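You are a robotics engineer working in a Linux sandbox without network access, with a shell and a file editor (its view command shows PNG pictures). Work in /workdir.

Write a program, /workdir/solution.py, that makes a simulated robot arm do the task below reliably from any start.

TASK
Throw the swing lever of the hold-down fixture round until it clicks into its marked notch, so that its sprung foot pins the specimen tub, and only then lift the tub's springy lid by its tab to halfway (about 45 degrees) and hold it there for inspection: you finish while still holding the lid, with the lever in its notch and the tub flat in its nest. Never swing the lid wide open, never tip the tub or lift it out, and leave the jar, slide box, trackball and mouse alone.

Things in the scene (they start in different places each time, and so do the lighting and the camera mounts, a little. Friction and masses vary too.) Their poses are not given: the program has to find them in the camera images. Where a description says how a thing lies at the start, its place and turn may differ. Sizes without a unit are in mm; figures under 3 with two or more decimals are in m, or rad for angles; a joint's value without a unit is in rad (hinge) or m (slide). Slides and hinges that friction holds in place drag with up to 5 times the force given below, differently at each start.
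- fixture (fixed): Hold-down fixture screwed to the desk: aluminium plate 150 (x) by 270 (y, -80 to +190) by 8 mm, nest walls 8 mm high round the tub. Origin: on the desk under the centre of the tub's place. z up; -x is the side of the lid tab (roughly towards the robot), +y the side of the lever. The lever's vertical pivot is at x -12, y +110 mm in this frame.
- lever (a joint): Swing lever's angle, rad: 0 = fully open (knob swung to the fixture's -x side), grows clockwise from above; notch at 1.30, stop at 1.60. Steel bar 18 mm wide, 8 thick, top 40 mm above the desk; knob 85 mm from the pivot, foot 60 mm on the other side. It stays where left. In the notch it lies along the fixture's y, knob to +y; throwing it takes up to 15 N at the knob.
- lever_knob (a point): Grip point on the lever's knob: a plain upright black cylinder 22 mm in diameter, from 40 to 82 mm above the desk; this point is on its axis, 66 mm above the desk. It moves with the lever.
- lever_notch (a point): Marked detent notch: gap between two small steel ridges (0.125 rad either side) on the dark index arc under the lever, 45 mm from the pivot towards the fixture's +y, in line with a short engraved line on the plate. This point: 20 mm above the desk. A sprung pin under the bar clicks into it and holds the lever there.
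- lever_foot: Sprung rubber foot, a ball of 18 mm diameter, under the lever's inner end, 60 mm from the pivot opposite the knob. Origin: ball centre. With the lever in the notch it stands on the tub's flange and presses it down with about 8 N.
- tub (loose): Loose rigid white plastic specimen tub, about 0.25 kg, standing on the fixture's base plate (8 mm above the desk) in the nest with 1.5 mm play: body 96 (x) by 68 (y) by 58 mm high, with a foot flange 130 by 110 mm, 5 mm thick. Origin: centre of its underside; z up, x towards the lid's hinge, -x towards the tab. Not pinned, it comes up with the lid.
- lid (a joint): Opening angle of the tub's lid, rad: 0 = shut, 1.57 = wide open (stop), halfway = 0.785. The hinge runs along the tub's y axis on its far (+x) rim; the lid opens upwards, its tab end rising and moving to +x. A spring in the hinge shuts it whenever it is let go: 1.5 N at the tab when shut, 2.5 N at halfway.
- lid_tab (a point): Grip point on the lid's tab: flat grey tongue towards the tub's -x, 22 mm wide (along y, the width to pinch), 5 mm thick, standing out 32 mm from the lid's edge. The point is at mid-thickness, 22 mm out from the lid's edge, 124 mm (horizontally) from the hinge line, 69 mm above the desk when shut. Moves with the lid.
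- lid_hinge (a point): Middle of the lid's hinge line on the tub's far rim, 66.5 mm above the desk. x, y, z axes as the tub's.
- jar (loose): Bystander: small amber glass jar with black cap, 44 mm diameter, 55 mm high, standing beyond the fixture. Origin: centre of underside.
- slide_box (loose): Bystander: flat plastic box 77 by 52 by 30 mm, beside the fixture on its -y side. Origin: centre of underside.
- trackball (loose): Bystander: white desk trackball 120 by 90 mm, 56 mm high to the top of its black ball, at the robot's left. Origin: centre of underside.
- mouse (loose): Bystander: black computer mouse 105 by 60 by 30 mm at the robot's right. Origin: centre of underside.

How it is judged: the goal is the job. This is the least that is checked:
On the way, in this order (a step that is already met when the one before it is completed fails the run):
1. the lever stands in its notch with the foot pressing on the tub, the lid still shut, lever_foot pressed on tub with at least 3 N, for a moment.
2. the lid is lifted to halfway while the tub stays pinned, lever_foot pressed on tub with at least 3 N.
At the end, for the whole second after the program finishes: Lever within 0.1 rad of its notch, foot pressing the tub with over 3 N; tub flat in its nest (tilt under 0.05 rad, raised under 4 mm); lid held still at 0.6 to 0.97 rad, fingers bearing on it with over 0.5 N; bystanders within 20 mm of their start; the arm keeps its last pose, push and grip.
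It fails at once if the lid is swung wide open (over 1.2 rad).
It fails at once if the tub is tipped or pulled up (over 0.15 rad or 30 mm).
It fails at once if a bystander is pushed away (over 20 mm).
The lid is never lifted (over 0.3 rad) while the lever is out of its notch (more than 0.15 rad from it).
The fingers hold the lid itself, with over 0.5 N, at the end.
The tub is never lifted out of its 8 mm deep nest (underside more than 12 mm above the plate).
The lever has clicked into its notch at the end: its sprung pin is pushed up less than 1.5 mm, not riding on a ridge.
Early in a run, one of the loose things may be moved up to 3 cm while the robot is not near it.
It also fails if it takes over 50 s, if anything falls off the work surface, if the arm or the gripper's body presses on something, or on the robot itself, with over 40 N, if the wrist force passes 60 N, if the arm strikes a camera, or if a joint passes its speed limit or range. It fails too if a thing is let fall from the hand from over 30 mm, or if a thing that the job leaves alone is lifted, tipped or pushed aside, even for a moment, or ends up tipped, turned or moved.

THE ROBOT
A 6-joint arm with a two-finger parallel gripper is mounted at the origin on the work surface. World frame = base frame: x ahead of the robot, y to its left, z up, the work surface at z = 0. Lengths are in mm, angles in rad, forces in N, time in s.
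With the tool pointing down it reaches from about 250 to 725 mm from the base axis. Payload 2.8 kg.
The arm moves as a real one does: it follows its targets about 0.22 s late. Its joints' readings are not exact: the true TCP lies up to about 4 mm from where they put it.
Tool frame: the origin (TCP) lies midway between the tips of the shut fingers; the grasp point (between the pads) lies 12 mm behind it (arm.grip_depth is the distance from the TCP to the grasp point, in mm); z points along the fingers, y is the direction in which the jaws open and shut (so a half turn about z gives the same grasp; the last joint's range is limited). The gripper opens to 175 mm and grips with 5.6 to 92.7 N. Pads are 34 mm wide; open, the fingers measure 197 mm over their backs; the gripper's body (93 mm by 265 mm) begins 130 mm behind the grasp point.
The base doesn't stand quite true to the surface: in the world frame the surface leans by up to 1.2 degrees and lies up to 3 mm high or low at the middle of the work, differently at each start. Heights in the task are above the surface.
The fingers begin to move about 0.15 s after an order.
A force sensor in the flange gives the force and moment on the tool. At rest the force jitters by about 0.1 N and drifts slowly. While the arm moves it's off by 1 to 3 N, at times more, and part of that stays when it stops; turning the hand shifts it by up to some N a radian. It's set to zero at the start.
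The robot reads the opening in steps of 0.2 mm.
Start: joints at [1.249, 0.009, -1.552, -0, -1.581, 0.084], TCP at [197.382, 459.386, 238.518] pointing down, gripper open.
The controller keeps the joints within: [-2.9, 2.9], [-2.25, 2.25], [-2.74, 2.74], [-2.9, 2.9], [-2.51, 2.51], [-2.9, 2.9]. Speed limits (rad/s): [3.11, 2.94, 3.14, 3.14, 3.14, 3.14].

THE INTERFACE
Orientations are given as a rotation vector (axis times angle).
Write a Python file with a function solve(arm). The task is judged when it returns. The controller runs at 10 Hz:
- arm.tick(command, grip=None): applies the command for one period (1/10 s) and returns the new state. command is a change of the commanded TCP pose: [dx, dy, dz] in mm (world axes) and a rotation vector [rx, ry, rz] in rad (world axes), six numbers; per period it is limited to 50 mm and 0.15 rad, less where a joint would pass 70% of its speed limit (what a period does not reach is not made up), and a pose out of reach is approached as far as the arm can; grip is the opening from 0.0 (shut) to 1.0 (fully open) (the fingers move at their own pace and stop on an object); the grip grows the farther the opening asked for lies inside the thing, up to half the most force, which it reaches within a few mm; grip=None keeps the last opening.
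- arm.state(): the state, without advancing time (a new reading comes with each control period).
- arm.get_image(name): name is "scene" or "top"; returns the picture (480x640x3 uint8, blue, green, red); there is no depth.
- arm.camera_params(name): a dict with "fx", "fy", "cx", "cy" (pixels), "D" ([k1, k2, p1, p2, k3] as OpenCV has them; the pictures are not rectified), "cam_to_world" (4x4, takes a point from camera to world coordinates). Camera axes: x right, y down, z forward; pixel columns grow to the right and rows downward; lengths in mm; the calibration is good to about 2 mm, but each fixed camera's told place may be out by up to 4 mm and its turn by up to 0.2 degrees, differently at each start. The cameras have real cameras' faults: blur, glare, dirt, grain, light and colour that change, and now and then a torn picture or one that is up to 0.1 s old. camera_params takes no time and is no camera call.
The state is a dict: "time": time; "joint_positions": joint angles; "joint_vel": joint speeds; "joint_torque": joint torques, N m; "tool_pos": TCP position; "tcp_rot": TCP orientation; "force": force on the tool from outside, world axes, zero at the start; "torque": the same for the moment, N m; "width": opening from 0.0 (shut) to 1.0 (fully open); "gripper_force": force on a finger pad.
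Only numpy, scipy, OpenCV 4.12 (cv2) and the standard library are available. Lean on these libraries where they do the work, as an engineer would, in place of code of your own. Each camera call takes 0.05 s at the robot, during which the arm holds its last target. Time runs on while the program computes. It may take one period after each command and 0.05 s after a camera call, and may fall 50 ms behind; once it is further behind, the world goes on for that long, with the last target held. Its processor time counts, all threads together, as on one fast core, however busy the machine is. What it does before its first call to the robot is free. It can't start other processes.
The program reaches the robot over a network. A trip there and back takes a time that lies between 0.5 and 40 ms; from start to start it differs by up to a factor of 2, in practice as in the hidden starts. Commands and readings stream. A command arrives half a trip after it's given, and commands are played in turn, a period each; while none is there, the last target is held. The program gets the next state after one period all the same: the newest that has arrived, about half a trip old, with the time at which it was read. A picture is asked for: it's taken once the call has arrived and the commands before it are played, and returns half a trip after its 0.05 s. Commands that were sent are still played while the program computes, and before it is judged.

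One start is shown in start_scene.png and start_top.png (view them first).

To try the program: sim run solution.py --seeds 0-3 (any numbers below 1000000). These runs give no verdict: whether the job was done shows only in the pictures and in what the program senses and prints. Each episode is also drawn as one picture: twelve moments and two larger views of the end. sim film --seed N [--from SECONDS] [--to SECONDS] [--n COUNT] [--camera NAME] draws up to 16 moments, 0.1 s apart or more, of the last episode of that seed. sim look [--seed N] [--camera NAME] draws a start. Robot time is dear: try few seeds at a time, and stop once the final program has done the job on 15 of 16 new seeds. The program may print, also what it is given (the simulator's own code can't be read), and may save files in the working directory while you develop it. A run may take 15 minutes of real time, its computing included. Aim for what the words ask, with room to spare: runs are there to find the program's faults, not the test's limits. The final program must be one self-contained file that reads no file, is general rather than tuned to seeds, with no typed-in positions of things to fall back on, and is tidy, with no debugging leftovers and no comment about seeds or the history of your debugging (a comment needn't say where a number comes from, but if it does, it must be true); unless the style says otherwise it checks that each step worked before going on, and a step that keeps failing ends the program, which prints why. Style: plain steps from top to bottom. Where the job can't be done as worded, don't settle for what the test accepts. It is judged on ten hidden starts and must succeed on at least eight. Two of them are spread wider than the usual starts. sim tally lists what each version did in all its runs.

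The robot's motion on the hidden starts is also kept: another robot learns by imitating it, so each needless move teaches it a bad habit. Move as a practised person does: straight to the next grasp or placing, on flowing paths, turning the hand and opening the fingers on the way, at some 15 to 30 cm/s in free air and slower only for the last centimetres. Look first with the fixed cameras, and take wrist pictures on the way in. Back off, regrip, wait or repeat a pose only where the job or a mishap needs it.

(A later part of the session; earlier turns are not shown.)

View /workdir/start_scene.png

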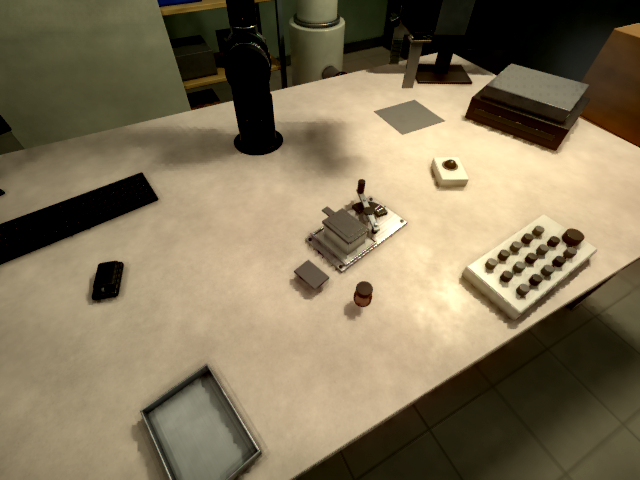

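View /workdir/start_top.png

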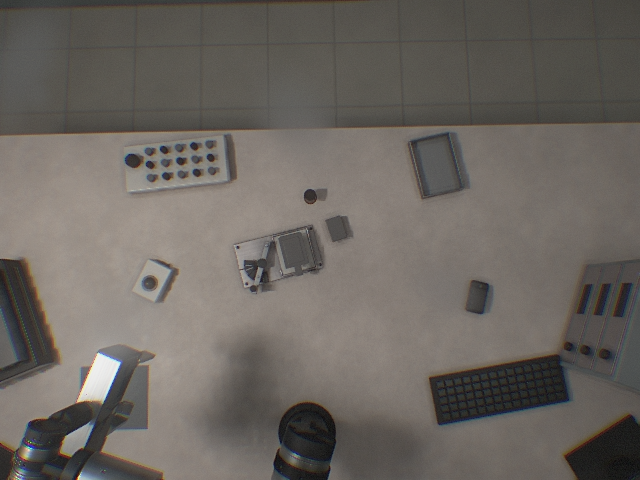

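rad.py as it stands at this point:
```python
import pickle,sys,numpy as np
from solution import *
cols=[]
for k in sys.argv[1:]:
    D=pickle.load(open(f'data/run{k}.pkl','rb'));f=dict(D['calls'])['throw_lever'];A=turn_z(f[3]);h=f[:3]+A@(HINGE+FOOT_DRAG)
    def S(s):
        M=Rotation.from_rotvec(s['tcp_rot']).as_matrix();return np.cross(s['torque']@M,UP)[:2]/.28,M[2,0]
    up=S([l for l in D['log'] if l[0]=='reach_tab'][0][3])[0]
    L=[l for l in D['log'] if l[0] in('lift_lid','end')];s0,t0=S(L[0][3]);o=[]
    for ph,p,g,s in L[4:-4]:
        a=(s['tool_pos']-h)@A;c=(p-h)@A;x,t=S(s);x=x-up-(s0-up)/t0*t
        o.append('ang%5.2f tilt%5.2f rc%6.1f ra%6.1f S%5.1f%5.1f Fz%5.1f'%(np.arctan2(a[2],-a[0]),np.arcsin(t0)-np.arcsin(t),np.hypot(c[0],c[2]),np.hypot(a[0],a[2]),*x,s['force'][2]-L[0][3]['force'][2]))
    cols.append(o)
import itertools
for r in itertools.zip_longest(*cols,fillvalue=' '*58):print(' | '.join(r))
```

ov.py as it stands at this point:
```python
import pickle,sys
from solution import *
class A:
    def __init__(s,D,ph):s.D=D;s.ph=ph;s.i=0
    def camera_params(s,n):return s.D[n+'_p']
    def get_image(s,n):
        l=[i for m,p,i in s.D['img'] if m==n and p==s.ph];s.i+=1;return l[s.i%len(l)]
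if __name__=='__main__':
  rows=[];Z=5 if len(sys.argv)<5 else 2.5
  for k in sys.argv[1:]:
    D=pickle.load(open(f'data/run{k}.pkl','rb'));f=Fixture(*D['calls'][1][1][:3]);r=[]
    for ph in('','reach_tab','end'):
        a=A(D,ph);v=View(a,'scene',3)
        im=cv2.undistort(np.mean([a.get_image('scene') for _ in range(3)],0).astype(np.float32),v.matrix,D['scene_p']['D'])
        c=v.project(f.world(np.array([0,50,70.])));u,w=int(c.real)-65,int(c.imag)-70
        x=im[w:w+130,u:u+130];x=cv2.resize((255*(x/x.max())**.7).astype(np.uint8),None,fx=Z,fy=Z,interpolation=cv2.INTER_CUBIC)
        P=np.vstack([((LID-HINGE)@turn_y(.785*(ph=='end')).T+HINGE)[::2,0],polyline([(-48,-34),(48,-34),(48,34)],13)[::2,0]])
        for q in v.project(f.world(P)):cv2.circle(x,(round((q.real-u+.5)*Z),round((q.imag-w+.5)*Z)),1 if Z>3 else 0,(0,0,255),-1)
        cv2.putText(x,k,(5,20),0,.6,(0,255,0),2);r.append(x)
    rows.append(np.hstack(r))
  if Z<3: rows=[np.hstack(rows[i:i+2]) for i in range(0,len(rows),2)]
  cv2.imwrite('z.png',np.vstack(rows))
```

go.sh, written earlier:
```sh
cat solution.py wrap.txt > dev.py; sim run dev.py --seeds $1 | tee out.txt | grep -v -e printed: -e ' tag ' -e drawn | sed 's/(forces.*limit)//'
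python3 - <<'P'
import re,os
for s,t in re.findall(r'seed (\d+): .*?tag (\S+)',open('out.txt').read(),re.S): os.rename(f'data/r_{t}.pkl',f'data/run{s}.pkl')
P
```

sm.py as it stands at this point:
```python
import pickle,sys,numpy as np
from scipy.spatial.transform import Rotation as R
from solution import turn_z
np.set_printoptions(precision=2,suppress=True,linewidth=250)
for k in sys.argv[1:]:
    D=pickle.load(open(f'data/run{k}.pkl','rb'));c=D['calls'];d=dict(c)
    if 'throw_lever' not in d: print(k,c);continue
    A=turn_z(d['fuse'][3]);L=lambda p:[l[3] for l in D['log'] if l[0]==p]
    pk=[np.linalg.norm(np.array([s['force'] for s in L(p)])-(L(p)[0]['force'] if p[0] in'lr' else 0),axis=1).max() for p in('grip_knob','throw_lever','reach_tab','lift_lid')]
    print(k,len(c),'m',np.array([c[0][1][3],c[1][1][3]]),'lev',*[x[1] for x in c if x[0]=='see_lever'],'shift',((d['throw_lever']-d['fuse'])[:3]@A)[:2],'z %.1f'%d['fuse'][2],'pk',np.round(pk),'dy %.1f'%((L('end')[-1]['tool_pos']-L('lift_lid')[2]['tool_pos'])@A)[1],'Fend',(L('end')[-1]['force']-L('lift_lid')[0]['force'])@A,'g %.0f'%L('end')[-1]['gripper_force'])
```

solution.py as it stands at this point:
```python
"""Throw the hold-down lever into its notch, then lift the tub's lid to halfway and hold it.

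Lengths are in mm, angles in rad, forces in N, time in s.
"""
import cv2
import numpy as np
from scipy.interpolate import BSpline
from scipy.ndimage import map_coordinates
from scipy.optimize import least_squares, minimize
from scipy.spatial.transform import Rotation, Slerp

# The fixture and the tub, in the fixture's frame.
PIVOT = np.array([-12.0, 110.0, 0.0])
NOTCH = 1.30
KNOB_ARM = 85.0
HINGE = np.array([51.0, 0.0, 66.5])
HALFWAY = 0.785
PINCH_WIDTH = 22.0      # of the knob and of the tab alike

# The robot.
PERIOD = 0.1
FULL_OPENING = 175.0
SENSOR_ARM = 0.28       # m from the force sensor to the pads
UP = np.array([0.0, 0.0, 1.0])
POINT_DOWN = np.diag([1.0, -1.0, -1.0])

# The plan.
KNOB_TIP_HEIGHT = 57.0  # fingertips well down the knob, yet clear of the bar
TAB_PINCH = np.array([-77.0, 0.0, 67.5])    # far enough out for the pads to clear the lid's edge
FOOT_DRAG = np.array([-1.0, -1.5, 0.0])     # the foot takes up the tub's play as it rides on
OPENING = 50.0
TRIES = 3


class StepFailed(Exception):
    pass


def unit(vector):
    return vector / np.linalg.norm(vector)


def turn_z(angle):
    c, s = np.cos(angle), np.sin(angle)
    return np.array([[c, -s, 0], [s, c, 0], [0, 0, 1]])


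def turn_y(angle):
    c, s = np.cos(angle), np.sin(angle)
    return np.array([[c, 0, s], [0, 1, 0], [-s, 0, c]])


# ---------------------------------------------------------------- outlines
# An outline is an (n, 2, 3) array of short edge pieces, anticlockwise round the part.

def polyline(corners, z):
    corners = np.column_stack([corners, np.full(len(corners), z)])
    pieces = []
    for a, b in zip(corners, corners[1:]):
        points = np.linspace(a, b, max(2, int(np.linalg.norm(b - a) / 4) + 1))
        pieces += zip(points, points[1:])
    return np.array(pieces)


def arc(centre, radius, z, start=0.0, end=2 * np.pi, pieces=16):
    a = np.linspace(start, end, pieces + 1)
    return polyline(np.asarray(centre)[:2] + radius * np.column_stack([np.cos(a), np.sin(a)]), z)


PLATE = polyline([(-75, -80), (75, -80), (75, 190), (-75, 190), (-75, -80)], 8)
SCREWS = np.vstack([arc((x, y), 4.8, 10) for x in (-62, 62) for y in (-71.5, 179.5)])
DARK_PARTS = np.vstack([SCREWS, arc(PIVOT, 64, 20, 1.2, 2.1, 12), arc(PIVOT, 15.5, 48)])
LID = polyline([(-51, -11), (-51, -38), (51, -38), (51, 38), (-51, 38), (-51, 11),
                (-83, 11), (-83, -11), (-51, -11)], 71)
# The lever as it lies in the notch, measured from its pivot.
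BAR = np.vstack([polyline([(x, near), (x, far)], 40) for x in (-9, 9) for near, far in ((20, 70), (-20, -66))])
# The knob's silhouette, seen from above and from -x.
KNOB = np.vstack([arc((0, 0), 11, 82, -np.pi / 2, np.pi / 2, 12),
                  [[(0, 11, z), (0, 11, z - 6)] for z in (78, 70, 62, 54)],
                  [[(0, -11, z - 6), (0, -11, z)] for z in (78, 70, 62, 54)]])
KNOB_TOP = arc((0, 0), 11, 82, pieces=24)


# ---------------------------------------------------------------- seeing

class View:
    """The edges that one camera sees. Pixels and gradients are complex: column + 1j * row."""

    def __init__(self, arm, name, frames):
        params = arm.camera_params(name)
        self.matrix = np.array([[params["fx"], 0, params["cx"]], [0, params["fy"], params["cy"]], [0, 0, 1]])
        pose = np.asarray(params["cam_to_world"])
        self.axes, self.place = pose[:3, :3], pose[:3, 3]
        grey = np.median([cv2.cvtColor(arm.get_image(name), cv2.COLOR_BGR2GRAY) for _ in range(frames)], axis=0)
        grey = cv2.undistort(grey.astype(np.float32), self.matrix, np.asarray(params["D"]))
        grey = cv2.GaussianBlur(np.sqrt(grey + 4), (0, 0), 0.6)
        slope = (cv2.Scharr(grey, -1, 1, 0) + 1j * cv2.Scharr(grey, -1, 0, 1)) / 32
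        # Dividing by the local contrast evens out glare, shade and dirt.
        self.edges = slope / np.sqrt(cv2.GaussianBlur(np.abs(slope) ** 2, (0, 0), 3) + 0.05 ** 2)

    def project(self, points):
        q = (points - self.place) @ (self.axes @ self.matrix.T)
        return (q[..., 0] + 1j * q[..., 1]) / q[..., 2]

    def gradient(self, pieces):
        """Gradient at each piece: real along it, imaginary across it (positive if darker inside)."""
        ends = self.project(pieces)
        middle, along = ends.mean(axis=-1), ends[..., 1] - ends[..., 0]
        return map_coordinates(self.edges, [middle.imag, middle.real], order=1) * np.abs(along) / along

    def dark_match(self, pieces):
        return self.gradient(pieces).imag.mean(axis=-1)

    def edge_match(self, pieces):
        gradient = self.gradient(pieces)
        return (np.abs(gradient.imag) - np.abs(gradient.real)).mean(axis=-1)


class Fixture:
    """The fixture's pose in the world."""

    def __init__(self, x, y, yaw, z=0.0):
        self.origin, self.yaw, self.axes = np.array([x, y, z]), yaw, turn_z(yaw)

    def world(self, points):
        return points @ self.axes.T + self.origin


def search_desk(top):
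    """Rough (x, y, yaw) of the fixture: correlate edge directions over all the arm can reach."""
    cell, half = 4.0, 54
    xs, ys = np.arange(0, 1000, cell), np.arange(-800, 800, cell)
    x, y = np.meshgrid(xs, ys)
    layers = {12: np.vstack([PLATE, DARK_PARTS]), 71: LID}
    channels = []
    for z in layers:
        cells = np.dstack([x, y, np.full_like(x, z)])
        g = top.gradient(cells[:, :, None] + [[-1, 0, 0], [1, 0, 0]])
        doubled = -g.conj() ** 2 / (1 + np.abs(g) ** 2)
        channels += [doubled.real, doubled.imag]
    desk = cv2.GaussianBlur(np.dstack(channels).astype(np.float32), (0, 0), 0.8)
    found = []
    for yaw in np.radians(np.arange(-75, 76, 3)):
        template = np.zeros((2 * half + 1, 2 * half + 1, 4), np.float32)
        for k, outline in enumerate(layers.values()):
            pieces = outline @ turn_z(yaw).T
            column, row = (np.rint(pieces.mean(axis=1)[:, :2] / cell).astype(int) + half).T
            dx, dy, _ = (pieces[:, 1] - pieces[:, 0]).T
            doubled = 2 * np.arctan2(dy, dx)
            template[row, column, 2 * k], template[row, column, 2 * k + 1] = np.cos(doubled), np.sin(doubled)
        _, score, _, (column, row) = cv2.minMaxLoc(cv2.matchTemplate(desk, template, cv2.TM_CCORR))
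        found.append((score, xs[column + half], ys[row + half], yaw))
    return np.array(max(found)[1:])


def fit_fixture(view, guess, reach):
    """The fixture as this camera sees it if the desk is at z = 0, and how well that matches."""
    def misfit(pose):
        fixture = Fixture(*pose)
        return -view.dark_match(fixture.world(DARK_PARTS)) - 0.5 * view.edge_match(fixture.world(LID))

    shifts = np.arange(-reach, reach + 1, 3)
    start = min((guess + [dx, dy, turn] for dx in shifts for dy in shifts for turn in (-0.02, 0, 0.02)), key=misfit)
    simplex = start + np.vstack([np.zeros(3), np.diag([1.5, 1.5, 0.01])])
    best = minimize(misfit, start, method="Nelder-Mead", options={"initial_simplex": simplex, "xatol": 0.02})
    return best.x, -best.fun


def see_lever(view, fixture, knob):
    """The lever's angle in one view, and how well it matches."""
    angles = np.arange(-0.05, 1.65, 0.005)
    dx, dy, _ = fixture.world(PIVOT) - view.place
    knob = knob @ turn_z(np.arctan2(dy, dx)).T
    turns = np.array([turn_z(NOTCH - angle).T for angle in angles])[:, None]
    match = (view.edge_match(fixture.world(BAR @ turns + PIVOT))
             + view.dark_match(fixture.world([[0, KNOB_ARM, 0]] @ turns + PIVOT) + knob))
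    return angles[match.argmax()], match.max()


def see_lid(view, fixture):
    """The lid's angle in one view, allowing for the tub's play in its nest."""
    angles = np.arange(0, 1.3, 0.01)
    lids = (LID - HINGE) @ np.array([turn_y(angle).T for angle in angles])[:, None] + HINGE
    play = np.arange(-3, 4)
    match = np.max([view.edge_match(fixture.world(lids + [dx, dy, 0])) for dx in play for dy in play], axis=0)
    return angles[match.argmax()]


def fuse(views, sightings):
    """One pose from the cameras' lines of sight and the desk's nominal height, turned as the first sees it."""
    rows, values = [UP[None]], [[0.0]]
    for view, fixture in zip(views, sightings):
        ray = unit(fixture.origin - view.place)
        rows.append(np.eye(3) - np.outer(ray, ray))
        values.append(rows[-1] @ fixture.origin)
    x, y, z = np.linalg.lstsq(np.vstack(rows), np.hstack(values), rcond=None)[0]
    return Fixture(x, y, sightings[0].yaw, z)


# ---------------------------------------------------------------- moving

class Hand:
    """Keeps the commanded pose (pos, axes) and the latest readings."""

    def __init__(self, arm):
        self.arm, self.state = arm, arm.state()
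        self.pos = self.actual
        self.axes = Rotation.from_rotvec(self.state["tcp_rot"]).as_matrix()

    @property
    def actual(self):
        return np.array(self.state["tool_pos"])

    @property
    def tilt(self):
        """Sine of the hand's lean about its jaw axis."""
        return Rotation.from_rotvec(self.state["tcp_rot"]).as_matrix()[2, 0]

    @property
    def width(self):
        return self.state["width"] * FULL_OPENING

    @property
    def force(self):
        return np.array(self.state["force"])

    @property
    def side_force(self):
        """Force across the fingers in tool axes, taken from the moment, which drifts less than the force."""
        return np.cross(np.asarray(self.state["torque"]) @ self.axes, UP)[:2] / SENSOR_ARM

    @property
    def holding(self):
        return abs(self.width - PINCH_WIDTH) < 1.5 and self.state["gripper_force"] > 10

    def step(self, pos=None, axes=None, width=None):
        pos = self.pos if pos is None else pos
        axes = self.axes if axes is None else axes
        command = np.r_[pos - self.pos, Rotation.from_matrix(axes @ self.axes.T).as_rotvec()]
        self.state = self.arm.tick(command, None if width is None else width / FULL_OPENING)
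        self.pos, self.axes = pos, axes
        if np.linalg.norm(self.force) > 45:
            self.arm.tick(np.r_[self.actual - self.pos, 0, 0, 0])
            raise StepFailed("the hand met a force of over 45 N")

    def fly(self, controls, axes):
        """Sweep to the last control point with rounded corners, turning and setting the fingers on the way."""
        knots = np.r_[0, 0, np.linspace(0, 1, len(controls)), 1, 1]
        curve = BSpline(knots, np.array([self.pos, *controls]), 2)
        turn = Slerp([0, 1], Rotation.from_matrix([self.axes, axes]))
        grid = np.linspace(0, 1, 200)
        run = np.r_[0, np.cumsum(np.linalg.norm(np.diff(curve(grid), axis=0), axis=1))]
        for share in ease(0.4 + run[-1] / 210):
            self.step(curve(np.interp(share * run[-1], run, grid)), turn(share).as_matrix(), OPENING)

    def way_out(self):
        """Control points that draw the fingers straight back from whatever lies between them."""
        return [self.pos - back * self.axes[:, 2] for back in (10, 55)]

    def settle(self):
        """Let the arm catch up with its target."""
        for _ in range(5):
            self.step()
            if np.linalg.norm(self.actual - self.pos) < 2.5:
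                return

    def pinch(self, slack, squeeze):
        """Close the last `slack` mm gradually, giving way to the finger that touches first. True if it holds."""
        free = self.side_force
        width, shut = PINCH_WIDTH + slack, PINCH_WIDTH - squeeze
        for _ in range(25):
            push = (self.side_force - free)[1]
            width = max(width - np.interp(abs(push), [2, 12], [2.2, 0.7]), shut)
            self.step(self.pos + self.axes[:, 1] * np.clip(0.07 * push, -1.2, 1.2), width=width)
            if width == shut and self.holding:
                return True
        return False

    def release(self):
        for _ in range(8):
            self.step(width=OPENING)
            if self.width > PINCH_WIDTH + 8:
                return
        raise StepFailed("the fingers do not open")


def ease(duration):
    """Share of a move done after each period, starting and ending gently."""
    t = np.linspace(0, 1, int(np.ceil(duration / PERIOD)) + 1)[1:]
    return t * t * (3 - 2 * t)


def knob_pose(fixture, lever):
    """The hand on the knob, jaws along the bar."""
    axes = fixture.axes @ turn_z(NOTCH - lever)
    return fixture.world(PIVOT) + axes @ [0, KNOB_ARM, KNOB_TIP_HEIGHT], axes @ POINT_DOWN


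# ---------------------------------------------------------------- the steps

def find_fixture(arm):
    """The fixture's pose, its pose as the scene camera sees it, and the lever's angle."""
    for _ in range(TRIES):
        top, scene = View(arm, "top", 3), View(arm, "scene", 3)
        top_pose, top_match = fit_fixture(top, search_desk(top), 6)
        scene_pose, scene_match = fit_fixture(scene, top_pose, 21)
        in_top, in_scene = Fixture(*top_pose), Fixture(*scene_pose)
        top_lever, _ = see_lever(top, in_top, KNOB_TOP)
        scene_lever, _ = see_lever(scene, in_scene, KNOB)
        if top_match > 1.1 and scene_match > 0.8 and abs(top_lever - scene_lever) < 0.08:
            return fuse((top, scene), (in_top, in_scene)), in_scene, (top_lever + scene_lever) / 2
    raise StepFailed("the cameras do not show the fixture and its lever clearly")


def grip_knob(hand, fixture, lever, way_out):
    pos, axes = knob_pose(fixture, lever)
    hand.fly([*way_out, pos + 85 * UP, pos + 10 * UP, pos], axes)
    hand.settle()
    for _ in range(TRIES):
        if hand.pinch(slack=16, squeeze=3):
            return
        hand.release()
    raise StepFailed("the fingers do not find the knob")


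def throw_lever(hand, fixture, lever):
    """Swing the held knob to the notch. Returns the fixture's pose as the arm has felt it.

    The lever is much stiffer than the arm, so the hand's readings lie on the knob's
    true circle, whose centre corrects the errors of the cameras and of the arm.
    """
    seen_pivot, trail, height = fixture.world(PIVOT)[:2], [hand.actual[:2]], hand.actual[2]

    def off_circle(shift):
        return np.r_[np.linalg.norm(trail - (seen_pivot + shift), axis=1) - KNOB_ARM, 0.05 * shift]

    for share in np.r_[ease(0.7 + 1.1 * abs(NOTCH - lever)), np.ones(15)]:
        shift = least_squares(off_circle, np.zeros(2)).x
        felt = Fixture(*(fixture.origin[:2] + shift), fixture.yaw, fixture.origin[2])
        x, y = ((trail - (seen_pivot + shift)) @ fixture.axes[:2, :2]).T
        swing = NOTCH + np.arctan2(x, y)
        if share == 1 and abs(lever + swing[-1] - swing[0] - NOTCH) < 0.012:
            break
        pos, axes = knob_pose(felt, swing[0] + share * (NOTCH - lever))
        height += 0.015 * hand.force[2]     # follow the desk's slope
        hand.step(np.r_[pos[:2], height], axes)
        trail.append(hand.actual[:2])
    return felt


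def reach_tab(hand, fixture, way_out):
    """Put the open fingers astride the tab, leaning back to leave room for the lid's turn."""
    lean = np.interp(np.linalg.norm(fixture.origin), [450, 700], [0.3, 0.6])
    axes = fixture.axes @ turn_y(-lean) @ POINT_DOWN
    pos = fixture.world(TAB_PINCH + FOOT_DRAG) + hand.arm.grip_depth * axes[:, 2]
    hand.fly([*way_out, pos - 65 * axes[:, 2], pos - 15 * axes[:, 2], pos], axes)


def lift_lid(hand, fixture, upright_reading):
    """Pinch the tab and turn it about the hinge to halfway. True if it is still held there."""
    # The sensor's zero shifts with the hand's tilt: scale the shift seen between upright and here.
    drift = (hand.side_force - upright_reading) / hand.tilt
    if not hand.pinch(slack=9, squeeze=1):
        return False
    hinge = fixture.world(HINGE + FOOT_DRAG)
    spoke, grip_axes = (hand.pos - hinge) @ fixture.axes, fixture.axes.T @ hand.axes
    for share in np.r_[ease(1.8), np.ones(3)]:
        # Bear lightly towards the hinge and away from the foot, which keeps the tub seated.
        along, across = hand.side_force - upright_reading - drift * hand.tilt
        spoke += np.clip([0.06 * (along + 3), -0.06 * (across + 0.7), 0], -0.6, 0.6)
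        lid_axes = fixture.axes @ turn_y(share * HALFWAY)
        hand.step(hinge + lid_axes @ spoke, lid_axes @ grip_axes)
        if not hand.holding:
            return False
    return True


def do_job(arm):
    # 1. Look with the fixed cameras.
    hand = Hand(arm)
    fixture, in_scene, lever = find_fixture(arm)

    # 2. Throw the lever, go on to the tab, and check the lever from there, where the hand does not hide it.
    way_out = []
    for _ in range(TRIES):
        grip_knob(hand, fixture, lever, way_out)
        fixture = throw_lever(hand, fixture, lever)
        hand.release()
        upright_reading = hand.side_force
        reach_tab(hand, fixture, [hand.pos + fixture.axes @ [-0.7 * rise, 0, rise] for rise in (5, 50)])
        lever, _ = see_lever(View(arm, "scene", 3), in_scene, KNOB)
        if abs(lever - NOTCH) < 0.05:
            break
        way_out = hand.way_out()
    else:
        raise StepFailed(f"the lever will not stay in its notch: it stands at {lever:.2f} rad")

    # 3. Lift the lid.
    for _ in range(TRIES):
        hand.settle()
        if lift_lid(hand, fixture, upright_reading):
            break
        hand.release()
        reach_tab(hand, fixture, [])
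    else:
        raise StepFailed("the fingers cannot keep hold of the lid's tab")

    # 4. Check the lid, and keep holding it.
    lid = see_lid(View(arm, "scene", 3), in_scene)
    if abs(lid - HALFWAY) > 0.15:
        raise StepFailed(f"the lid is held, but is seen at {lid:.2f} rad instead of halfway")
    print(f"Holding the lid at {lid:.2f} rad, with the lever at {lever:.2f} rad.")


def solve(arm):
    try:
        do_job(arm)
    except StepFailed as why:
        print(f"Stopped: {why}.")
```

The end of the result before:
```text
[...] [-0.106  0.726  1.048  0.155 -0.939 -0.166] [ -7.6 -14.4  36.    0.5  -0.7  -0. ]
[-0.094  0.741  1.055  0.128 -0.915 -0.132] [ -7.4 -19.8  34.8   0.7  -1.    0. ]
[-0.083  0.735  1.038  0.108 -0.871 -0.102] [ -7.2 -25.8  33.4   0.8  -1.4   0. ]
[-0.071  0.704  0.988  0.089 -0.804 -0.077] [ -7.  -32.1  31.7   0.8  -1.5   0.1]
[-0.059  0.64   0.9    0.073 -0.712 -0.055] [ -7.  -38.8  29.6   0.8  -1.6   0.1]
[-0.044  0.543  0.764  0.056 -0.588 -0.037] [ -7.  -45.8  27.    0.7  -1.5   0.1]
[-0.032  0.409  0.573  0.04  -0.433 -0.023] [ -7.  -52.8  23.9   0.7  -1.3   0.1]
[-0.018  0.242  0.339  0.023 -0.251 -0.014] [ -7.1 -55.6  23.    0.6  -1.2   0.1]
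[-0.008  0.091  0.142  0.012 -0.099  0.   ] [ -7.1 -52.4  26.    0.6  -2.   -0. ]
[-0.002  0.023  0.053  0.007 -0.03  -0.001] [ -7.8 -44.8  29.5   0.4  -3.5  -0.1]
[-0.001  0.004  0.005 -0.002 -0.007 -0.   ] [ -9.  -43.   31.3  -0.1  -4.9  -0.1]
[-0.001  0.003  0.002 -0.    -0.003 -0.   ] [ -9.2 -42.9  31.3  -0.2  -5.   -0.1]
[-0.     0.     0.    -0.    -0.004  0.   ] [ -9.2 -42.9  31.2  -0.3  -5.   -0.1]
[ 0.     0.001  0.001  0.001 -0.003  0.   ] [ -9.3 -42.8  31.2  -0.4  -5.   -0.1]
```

```bash
cd /workdir; python3 - <<'E'
s=open('solution.py').read()
def rep(a,b):
    global s
    assert a in s,a
    s=s.replace(a,b)
def block(a,b,new):
    global s
    i=s.index(a);j=s.index(b,i);s=s[:i]+new+s[j:]
block("    for share in np.r_[ease(1.8)","def do_job",'''    steady = 0
    for share in np.r_[ease(2.4), np.ones(20)]:
        # Bear lightly towards the hinge and away from the foot, which keeps the tub seated.
        along, across = hand.side_force - upright_reading - drift * hand.tilt + SEATING_FORCE
        steady = steady + 1 if share == 1 and abs(along) < 2.5 else 0
        if steady > 5:
            break
        spoke += np.clip([0.04 * along, -0.04 * across, 0], -0.4, 0.4)
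        lid_axes = fixture.axes @ turn_y(share * HALFWAY)
        hand.step(hinge + lid_axes @ spoke, lid_axes @ grip_axes)
        if not hand.holding:
            return False
    return True


''')
rep("OPENING = 50.0\n","SEATING_FORCE = np.array([4.5, 0.7])        # on the lid: towards the hinge, away from the foot\nOPENING = 50.0\n")
rep("[2, 12], [2.2, 0.7]","[0.5, 9], [2.2, 0.4]")
rep("slack=16","slack=19")
rep("for _ in range(25):","for _ in range(35):")
rep('''    for share in np.r_[ease(0.7 + 1.1 * abs(NOTCH - lever)), np.ones(15)]:''','''    sense = np.sign(NOTCH - lever)
    throw = NOTCH - lever + 0.015 * sense   # under load the arm stops a little short
    for share in np.r_[ease(0.7 + 1.1 * abs(throw)), np.ones(6)]:''')
rep("abs(lever + swing[-1] - swing[0] - NOTCH) < 0.012","sense * (NOTCH - lever - (swing[-1] - swing[0])) < 0.01")
rep("share * (NOTCH - lever))","share * throw)")
open('solution.py','w').write(s)
E
bash go.sh 2-4; python3 sm.py 2 3 4; python3 rad.py 2 3 4; python3 ov.py 3 4
```

View /workdir/z.png

```text
seed 2: ran (18.37 s, 0.72 s of it while the program computed)
  peaks : {'wrist_N': 23.04, 'joint_speed': 0.31}
    Holding the lid at 0.70 rad, with the lever at 1.32 rad.
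seed 3: ran (17.36 s, 0.72 s of it while the program computed)
  peaks : {'wrist_N': 20.77, 'joint_speed': 0.27}
    Holding the lid at 0.72 rad, with the lever at 1.29 rad.
seed 4: ran (17.12 s, 0.72 s of it while the program computed)
  peaks : {'wrist_N': 20.48, 'joint_speed': 0.25}
    Holding the lid at 0.75 rad, with the lever at 1.27 rad.
3 run
2 8 m [1.82 1.73] lev [0.13 2.27] [0.16 2.46] [1.32 2.4 ] shift [-4.8   2.16] z 1.5 pk [22. 26.  3.  6.] dy -1.8 Fend [-5.48  2.19  2.5 ] g 27
3 8 m [2.   1.47] lev [0.31 2.13] [0.33 2.3 ] [1.29 2.22] shift [-1.89  5.73] z -0.6 pk [19. 21.  3.  8.] dy -0.1 Fend [-3.92 -1.4  -1.5 ] g 27
4 8 m [2.09 1.9 ] lev [0.38 2.35] [0.4  2.63] [1.27 2.54] shift [3.52 4.66] z 0.9 pk [ 3. 23.  3. 10.] dy 0.0 Fend [ 0.15  1.26 -1.13] g 27
ang-0.07 tilt 0.00 rc 122.4 ra 122.2 S -0.1  3.8 Fz  0.1 | ang-0.07 tilt 0.00 rc 122.8 ra 122.6 S -0.1  0.0 Fz -0.6 | ang-0.07 tilt 0.00 rc 123.3 ra 123.2 S -0.1  1.7 Fz  0.9
ang-0.07 tilt 0.00 rc 122.4 ra 122.2 S -0.6  4.6 Fz  1.4 | ang-0.07 tilt-0.00 rc 122.8 ra 122.5 S -1.6  2.8 Fz -0.4 | ang-0.07 tilt 0.00 rc 123.3 ra 123.2 S -0.4  3.6 Fz  2.1
ang-0.07 tilt 0.00 rc 122.2 ra 122.2 S -0.9  3.0 Fz  1.4 | ang-0.07 tilt-0.00 rc 122.7 ra 122.5 S -0.3  2.1 Fz -0.8 | ang-0.07 tilt 0.00 rc 123.1 ra 123.2 S -0.6  2.4 Fz  1.4
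ang-0.07 tilt 0.00 rc 122.1 ra 122.2 S  1.3  1.5 Fz  3.8 | ang-0.07 tilt 0.00 rc 122.5 ra 122.6 S  2.1  2.3 Fz  1.7 | ang-0.08 tilt 0.00 rc 123.0 ra 123.3 S  3.1  0.7 Fz  4.2
ang-0.07 tilt 0.01 rc 121.8 ra 122.3 S  1.9  2.9 Fz  0.3 | ang-0.07 tilt 0.00 rc 122.2 ra 122.7 S  5.5 -4.2 Fz  0.3 | ang-0.07 tilt 0.01 rc 122.7 ra 123.2 S  0.1 -0.1 Fz  2.5
ang-0.06 tilt 0.02 rc 121.6 ra 122.2 S  1.3  1.6 Fz -2.9 | ang-0.06 tilt 0.01 rc 121.8 ra 122.7 S  4.5 -3.7 Fz -1.9 | ang-0.06 tilt 0.02 rc 122.5 ra 123.3 S  0.1  0.5 Fz -1.4
ang-0.04 tilt 0.04 rc 121.3 ra 122.1 S -0.4  0.3 Fz -2.3 | ang-0.05 tilt 0.03 rc 121.5 ra 122.6 S  3.1 -2.8 Fz -1.5 | ang-0.05 tilt 0.04 rc 122.3 ra 123.3 S -1.3  0.1 Fz -1.0
ang-0.02 tilt 0.06 rc 121.2 ra 122.1 S -1.7 -1.1 Fz -1.7 | ang-0.03 tilt 0.06 rc 121.2 ra 122.6 S  1.4 -1.5 Fz -1.1 | ang-0.02 tilt 0.06 rc 122.2 ra 123.3 S -2.6 -0.3 Fz -0.9
ang 0.01 tilt 0.09 rc 121.1 ra 122.0 S -2.3 -1.6 Fz -1.4 | ang-0.00 tilt 0.08 rc 120.9 ra 122.5 S -0.1 -0.3 Fz -1.8 | ang 0.00 tilt 0.09 rc 122.1 ra 123.4 S -3.6 -1.0 Fz -0.1
ang 0.04 tilt 0.12 rc 121.0 ra 121.8 S -2.9 -1.9 Fz -2.1 | ang 0.03 tilt 0.12 rc 120.8 ra 122.4 S -1.4  0.4 Fz -1.1 | ang 0.03 tilt 0.12 rc 122.1 ra 123.4 S -4.2 -1.4 Fz  0.7
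ang 0.08 tilt 0.16 rc 120.9 ra 121.7 S -3.1 -1.8 Fz -2.0 | ang 0.07 tilt 0.16 rc 120.6 ra 122.3 S -2.2  0.7 Fz -0.4 | ang 0.07 tilt 0.16 rc 122.1 ra 123.5 S -5.0 -1.7 Fz  0.0
ang 0.12 tilt 0.20 rc 120.9 ra 121.5 S -3.1 -1.3 Fz -0.5 | ang 0.11 tilt 0.20 rc 120.6 ra 122.1 S -2.8  0.8 Fz -0.8 | ang 0.11 tilt 0.20 rc 122.1 ra 123.5 S -5.5 -1.7 Fz  1.2
ang 0.17 tilt 0.25 rc 120.8 ra 121.4 S -3.0 -0.8 Fz -1.2 | ang 0.15 tilt 0.24 rc 120.5 ra 122.0 S -3.1  0.7 Fz  0.3 | ang 0.15 tilt 0.24 rc 122.1 ra 123.5 S -6.0 -1.6 Fz  3.1
ang 0.21 tilt 0.29 rc 120.8 ra 121.2 S -2.9 -0.3 Fz -1.4 | ang 0.19 tilt 0.29 rc 120.4 ra 121.8 S -3.3  0.5 Fz  0.1 | ang 0.20 tilt 0.29 rc 122.2 ra 123.5 S -6.4 -1.6 Fz  1.7
ang 0.26 tilt 0.34 rc 120.7 ra 121.0 S -2.6  0.2 Fz -1.9 | ang 0.24 tilt 0.33 rc 120.4 ra 121.7 S -3.5  0.1 Fz  0.7 | ang 0.25 tilt 0.34 rc 122.2 ra 123.6 S -6.8 -1.6 Fz  2.8
ang 0.31 tilt 0.39 rc 120.6 ra 120.8 S -2.4  0.6 Fz -1.0 | ang 0.29 tilt 0.38 rc 120.3 ra 121.5 S -3.6 -0.2 Fz  0.2 | ang 0.30 tilt 0.39 rc 122.3 ra 123.6 S -7.1 -1.4 Fz  4.1
ang 0.36 tilt 0.44 rc 120.5 ra 120.7 S -2.1  0.8 Fz -2.3 | ang 0.34 tilt 0.43 rc 120.3 ra 121.4 S -3.8 -0.5 Fz  0.5 | ang 0.34 tilt 0.44 rc 122.4 ra 123.7 S -7.2 -1.4 Fz  3.7
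ang 0.41 tilt 0.48 rc 120.5 ra 120.5 S -1.9  0.9 Fz -1.4 | ang 0.39 tilt 0.48 rc 120.3 ra 121.2 S -3.9 -0.9 Fz  2.0 | ang 0.39 tilt 0.48 rc 122.5 ra 123.7 S -7.4 -1.5 Fz  4.2
ang 0.46 tilt 0.53 rc 120.4 ra 120.3 S -1.8  1.1 Fz -1.7 | ang 0.43 tilt 0.53 rc 120.3 ra 121.1 S -4.0 -1.1 Fz  1.3 | ang 0.44 tilt 0.53 rc 122.7 ra 123.8 S -7.7 -1.4 Fz  5.5
ang 0.50 tilt 0.57 rc 120.2 ra 120.2 S -1.7  1.0 Fz -1.4 | ang 0.48 tilt 0.57 rc 120.3 ra 121.0 S -4.1 -1.2 Fz  0.5 | ang 0.49 tilt 0.58 rc 122.8 ra 123.8 S -7.6 -1.5 Fz  5.7
ang 0.54 tilt 0.62 rc 120.1 ra 120.0 S -1.7  1.0 Fz -1.8 | ang 0.52 tilt 0.61 rc 120.2 ra 120.9 S -4.1 -1.4 Fz  2.2 | ang 0.53 tilt 0.62 rc 122.9 ra 123.8 S -7.7 -1.4 Fz  4.9
ang 0.58 tilt 0.66 rc 120.0 ra 119.9 S -1.7  1.0 Fz -1.7 | ang 0.56 tilt 0.65 rc 120.2 ra 120.8 S -4.3 -1.5 Fz  3.1 | ang 0.57 tilt 0.66 rc 123.0 ra 123.9 S -7.5 -1.5 Fz  5.4
ang 0.61 tilt 0.69 rc 119.9 ra 119.8 S -1.9  0.9 Fz -1.0 | ang 0.59 tilt 0.69 rc 120.2 ra 120.7 S -4.5 -1.5 Fz  2.0 | ang 0.60 tilt 0.69 rc 123.1 ra 123.9 S -7.5 -1.5 Fz  7.1
ang 0.64 tilt 0.72 rc 119.8 ra 119.7 S -2.2  0.8 Fz -0.0 | ang 0.62 tilt 0.72 rc 120.2 ra 120.7 S -4.6 -1.4 Fz  2.9 | ang 0.63 tilt 0.72 rc 123.3 ra 123.9 S -7.5 -1.6 Fz  6.1
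ang 0.67 tilt 0.75 rc 119.7 ra 119.6 S -2.5  0.7 Fz -0.3 | ang 0.65 tilt 0.75 rc 120.2 ra 120.6 S -4.8 -1.3 Fz  3.3 | ang 0.66 tilt 0.75 rc 123.4 ra 123.9 S -7.4 -1.5 Fz  6.5
ang 0.68 tilt 0.77 rc 119.7 ra 119.5 S -2.9  0.6 Fz  1.0 | ang 0.67 tilt 0.76 rc 120.3 ra 120.6 S -5.0 -1.2 Fz  3.8 | ang 0.68 tilt 0.77 rc 123.5 ra 124.0 S -7.4 -1.5 Fz  6.6
ang 0.70 tilt 0.78 rc 119.6 ra 119.5 S -3.2  0.5 Fz  1.4 | ang 0.68 tilt 0.78 rc 120.3 ra 120.6 S -5.1 -1.3 Fz  3.0 | ang 0.69 tilt 0.78 rc 123.6 ra 124.0 S -7.2 -1.5 Fz  6.3
ang 0.70 tilt 0.78 rc 119.5 ra 119.5 S -2.0  0.4 Fz -0.2 | ang 0.69 tilt 0.78 rc 120.3 ra 120.6 S -4.5 -1.2 Fz  2.6 | ang 0.70 tilt 0.79 rc 123.7 ra 124.0 S -6.2 -1.3 Fz  5.2
ang 0.71 tilt 0.78 rc 119.5 ra 119.4 S -0.3  0.4 Fz -2.5 | ang 0.69 tilt 0.79 rc 120.3 ra 120.5 S -3.7 -1.1 Fz  1.1 | ang 0.70 tilt 0.79 rc 123.8 ra 124.0 S -5.1 -1.2 Fz  4.5
ang 0.72 tilt 0.78 rc 119.3 ra 119.4 S  0.8  0.1 Fz -4.3 | ang 0.70 tilt 0.79 rc 120.3 ra 120.5 S -3.1 -0.3 Fz -0.3 | ang 0.70 tilt 0.79 rc 123.8 ra 124.0 S -4.5 -1.0 Fz  4.1
ang 0.72 tilt 0.78 rc 119.1 ra 119.4 S  1.2 -0.2 Fz -4.6 | ang 0.71 tilt 0.79 rc 120.3 ra 120.5 S -3.0  1.2 Fz -1.7 | ang 0.70 tilt 0.79 rc 123.8 ra 123.9 S -4.7 -0.8 Fz  3.7
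ang 0.72 tilt 0.78 rc 118.9 ra 119.4 S  1.1 -0.5 Fz -4.4 | ang 0.71 tilt 0.79 rc 120.3 ra 120.5 S -3.1  1.4 Fz -1.5 | ang 0.70 tilt 0.79 rc 123.8 ra 123.9 S -4.7 -0.8 Fz  3.7
ang 0.72 tilt 0.79 rc 118.6 ra 119.4 S  0.6 -0.9 Fz -4.3 | ang 0.71 tilt 0.79 rc 120.3 ra 120.5 S -3.1  1.3 Fz -1.7 | ang 0.70 tilt 0.79 rc 123.8 ra 123.9 S -4.7 -0.8 Fz  3.5
ang 0.71 tilt 0.79 rc 118.4 ra 119.4 S -0.1 -1.0 Fz -3.1 | ang 0.71 tilt 0.79 rc 120.3 ra 120.5 S -3.1  1.5 Fz -1.3 | ang 0.70 tilt 0.79 rc 123.8 ra 123.9 S -4.8 -0.8 Fz  3.7
ang 0.71 tilt 0.79 rc 118.3 ra 119.4 S -1.2 -1.5 Fz -2.1 | ang 0.71 tilt 0.79 rc 120.3 ra 120.5 S -3.1  1.4 Fz -1.2 | ang 0.70 tilt 0.79 rc 123.8 ra 123.9 S -4.8 -0.8 Fz  3.9
ang 0.71 tilt 0.79 rc 118.1 ra 119.4 S -2.3 -1.7 Fz -0.7 | ang 0.71 tilt 0.79 rc 120.3 ra 120.5 S -3.1  1.5 Fz -1.7 | ang 0.71 tilt 0.79 rc 123.8 ra 124.0 S -1.8 -0.7 Fz  0.4
ang 0.71 tilt 0.79 rc 118.0 ra 119.4 S -3.6 -1.9 Fz  0.4 |                                                            | ang 0.71 tilt 0.79 rc 123.8 ra 123.9 S -1.4 -0.6 Fz  0.0
ang 0.71 tilt 0.79 rc 118.0 ra 119.4 S -5.0 -2.0 Fz  1.7 |                                                            | ang 0.71 tilt 0.79 rc 123.8 ra 123.9 S -1.3 -0.7 Fz -0.6
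ang 0.71 tilt 0.79 rc 118.0 ra 119.4 S -5.3 -2.1 Fz  2.4 |                                                            | ang 0.71 tilt 0.79 rc 123.8 ra 123.9 S -1.3 -0.8 Fz -0.7
ang 0.71 tilt 0.79 rc 118.1 ra 119.4 S -5.4 -2.0 Fz  2.5 |                                                            |                                                           
ang 0.71 tilt 0.79 rc 118.1 ra 119.4 S -5.3 -2.0 Fz  2.3 |                                                            |                                                           
ang 0.71 tilt 0.79 rc 118.1 ra 119.4 S -5.4 -2.0 Fz  2.2 |                                                            |                                                           
ang 0.71 tilt 0.79 rc 118.1 ra 119.4 S -5.3 -2.0 Fz  2.5 |                                                            |                                                           
ang 0.71 tilt 0.79 rc 118.1 ra 119.3 S -5.3 -2.0 Fz  2.5 |                                                            |                                                           
ang 0.71 tilt 0.79 rc 118.1 ra 119.4 S -5.3 -2.0 Fz  2.5 |                                                            |                                                           
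ang 0.71 tilt 0.79 rc 118.1 ra 119.4 S -5.4 -2.0 Fz  1.9 |                                                            |                                                           
ang 0.71 tilt 0.79 rc 118.1 ra 119.4 S -5.3 -2.1 Fz  2.3 |                                                            |
```

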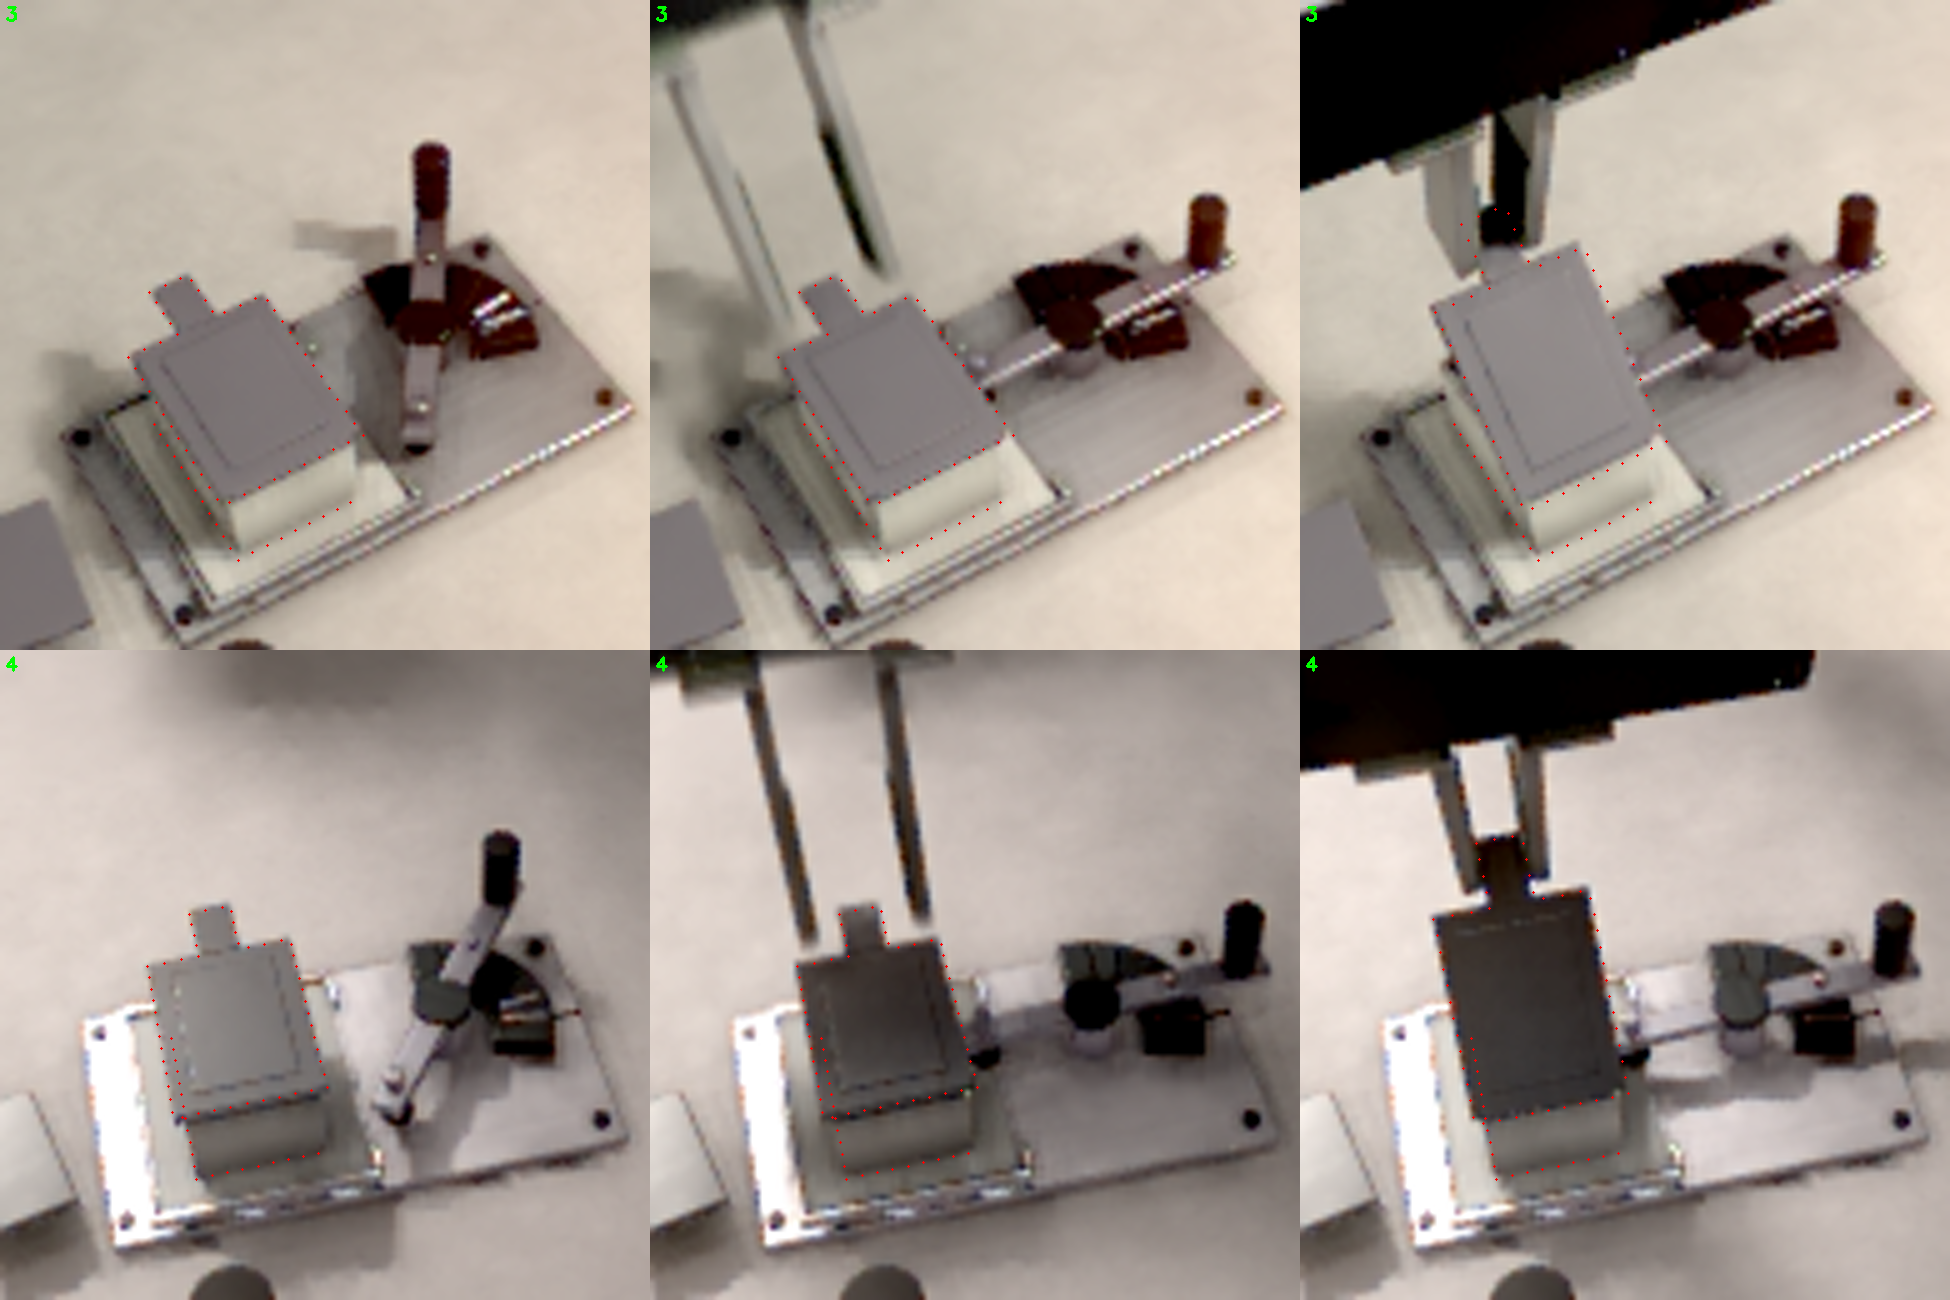

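```bash
cd /workdir; sed -i "s/    for i in range(3):a.get_image('scene')/    for i in range(3):a.get_image('scene');a.get_image('top')/" wrap.txt
cat > tp.py <<'E'
import pickle,sys
from solution import *
from ov import A
o=[]
for k in sys.argv[1:]:
    D=pickle.load(open(f'data/run{k}.pkl','rb'));f=Fixture(*D['calls'][0][1][:3]);a=A(D,'end');v=View(a,'top',3)
    print(k,'top lever',np.round(see_lever(v,f,KNOB_TOP),3),'scene',np.round(see_lever(View(a,'scene',3),Fixture(*D['calls'][1][1][:3]),KNOB),3))
    im=cv2.undistort(np.mean([a.get_image('top') for _ in range(3)],0).astype(np.float32),v.matrix,D['top_p']['D'])
    c=v.project(f.world(np.array([0,70,40.])));u,w=int(c.real)-60,int(c.imag)-45;Z=4
    x=im[w:w+90,u:u+120];x=cv2.resize((255*(x/x.max())**.8).astype(np.uint8),None,fx=Z,fy=Z,interpolation=cv2.INTER_CUBIC)
    for q in v.project(f.world(np.vstack([BAR,KNOB_TOP+[0,85,0]])[::2,0]+PIVOT)):cv2.circle(x,(round((q.real-u+.5)*Z),round((q.imag-w+.5)*Z)),1,(0,0,255),-1)
    o.append(x)
cv2.imwrite('z.png',np.vstack([np.hstack(o[i:i+4]) for i in range(0,len(o),4)]))
E
bash go.sh 4-7; python3 sm.py 4 5 6 7; python3 tp.py 4 5 6 7
```

View /workdir/z.png

```text
seed 4: ran (17.32 s, 0.72 s of it while the program computed)
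  peaks : {'wrist_N': 20.48, 'joint_speed': 0.25}
    Holding the lid at 0.75 rad, with the lever at 1.27 rad.
seed 5: ran (16.93 s, 0.72 s of it while the program computed)
  peaks : {'wrist_N': 18.8, 'joint_speed': 0.28}
    Holding the lid at 0.79 rad, with the lever at 1.31 rad.
seed 6: ran (17.1 s, 0.68 s of it while the program computed)
  peaks : {'wrist_N': 13.9, 'joint_speed': 0.26}
    Holding the lid at 0.77 rad, with the lever at 1.29 rad.
seed 7: ran (16.52 s, 0.63 s of it while the program computed)
  peaks : {'wrist_N': 18.71, 'joint_speed': 0.3}
    Holding the lid at 0.75 rad, with the lever at 1.31 rad.
4 run
4 8 m [2.09 1.9 ] lev [0.38 2.35] [0.4  2.63] [1.27 2.54] shift [3.52 4.66] z 0.9 pk [ 3. 23.  3. 10.] dy 0.0 Fend [ 0.15  1.26 -1.13] g 27
5 8 m [2.03 1.73] lev [0.06 2.59] [0.09 2.21] [1.31 2.34] shift [-0.2   3.43] z -0.3 pk [16. 18.  4.  4.] dy -1.6 Fend [ 2.51  0.07 -4.39] g 28
6 8 m [2.22 1.62] lev [0.31 2.49] [0.31 2.55] [1.29 2.24] shift [1.39 4.21] z 0.3 pk [14. 14.  3.  7.] dy -0.7 Fend [-5.    1.11 -1.62] g 28
7 8 m [2.09 1.34] lev [0.32 2.02] [0.35 2.56] [1.31 2.25] shift [-0.33  2.76] z 1.1 pk [18. 18.  3.  7.] dy -1.7 Fend [-2.47 -1.16 -0.18] g 28
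4 top lever [1.24  1.925] scene [1.27  2.392]
5 top lever [1.285 1.767] scene [1.32  2.222]
6 top lever [1.275 1.998] scene [1.295 2.222]
7 top lever [1.28  1.052] scene [1.31  2.153]
```

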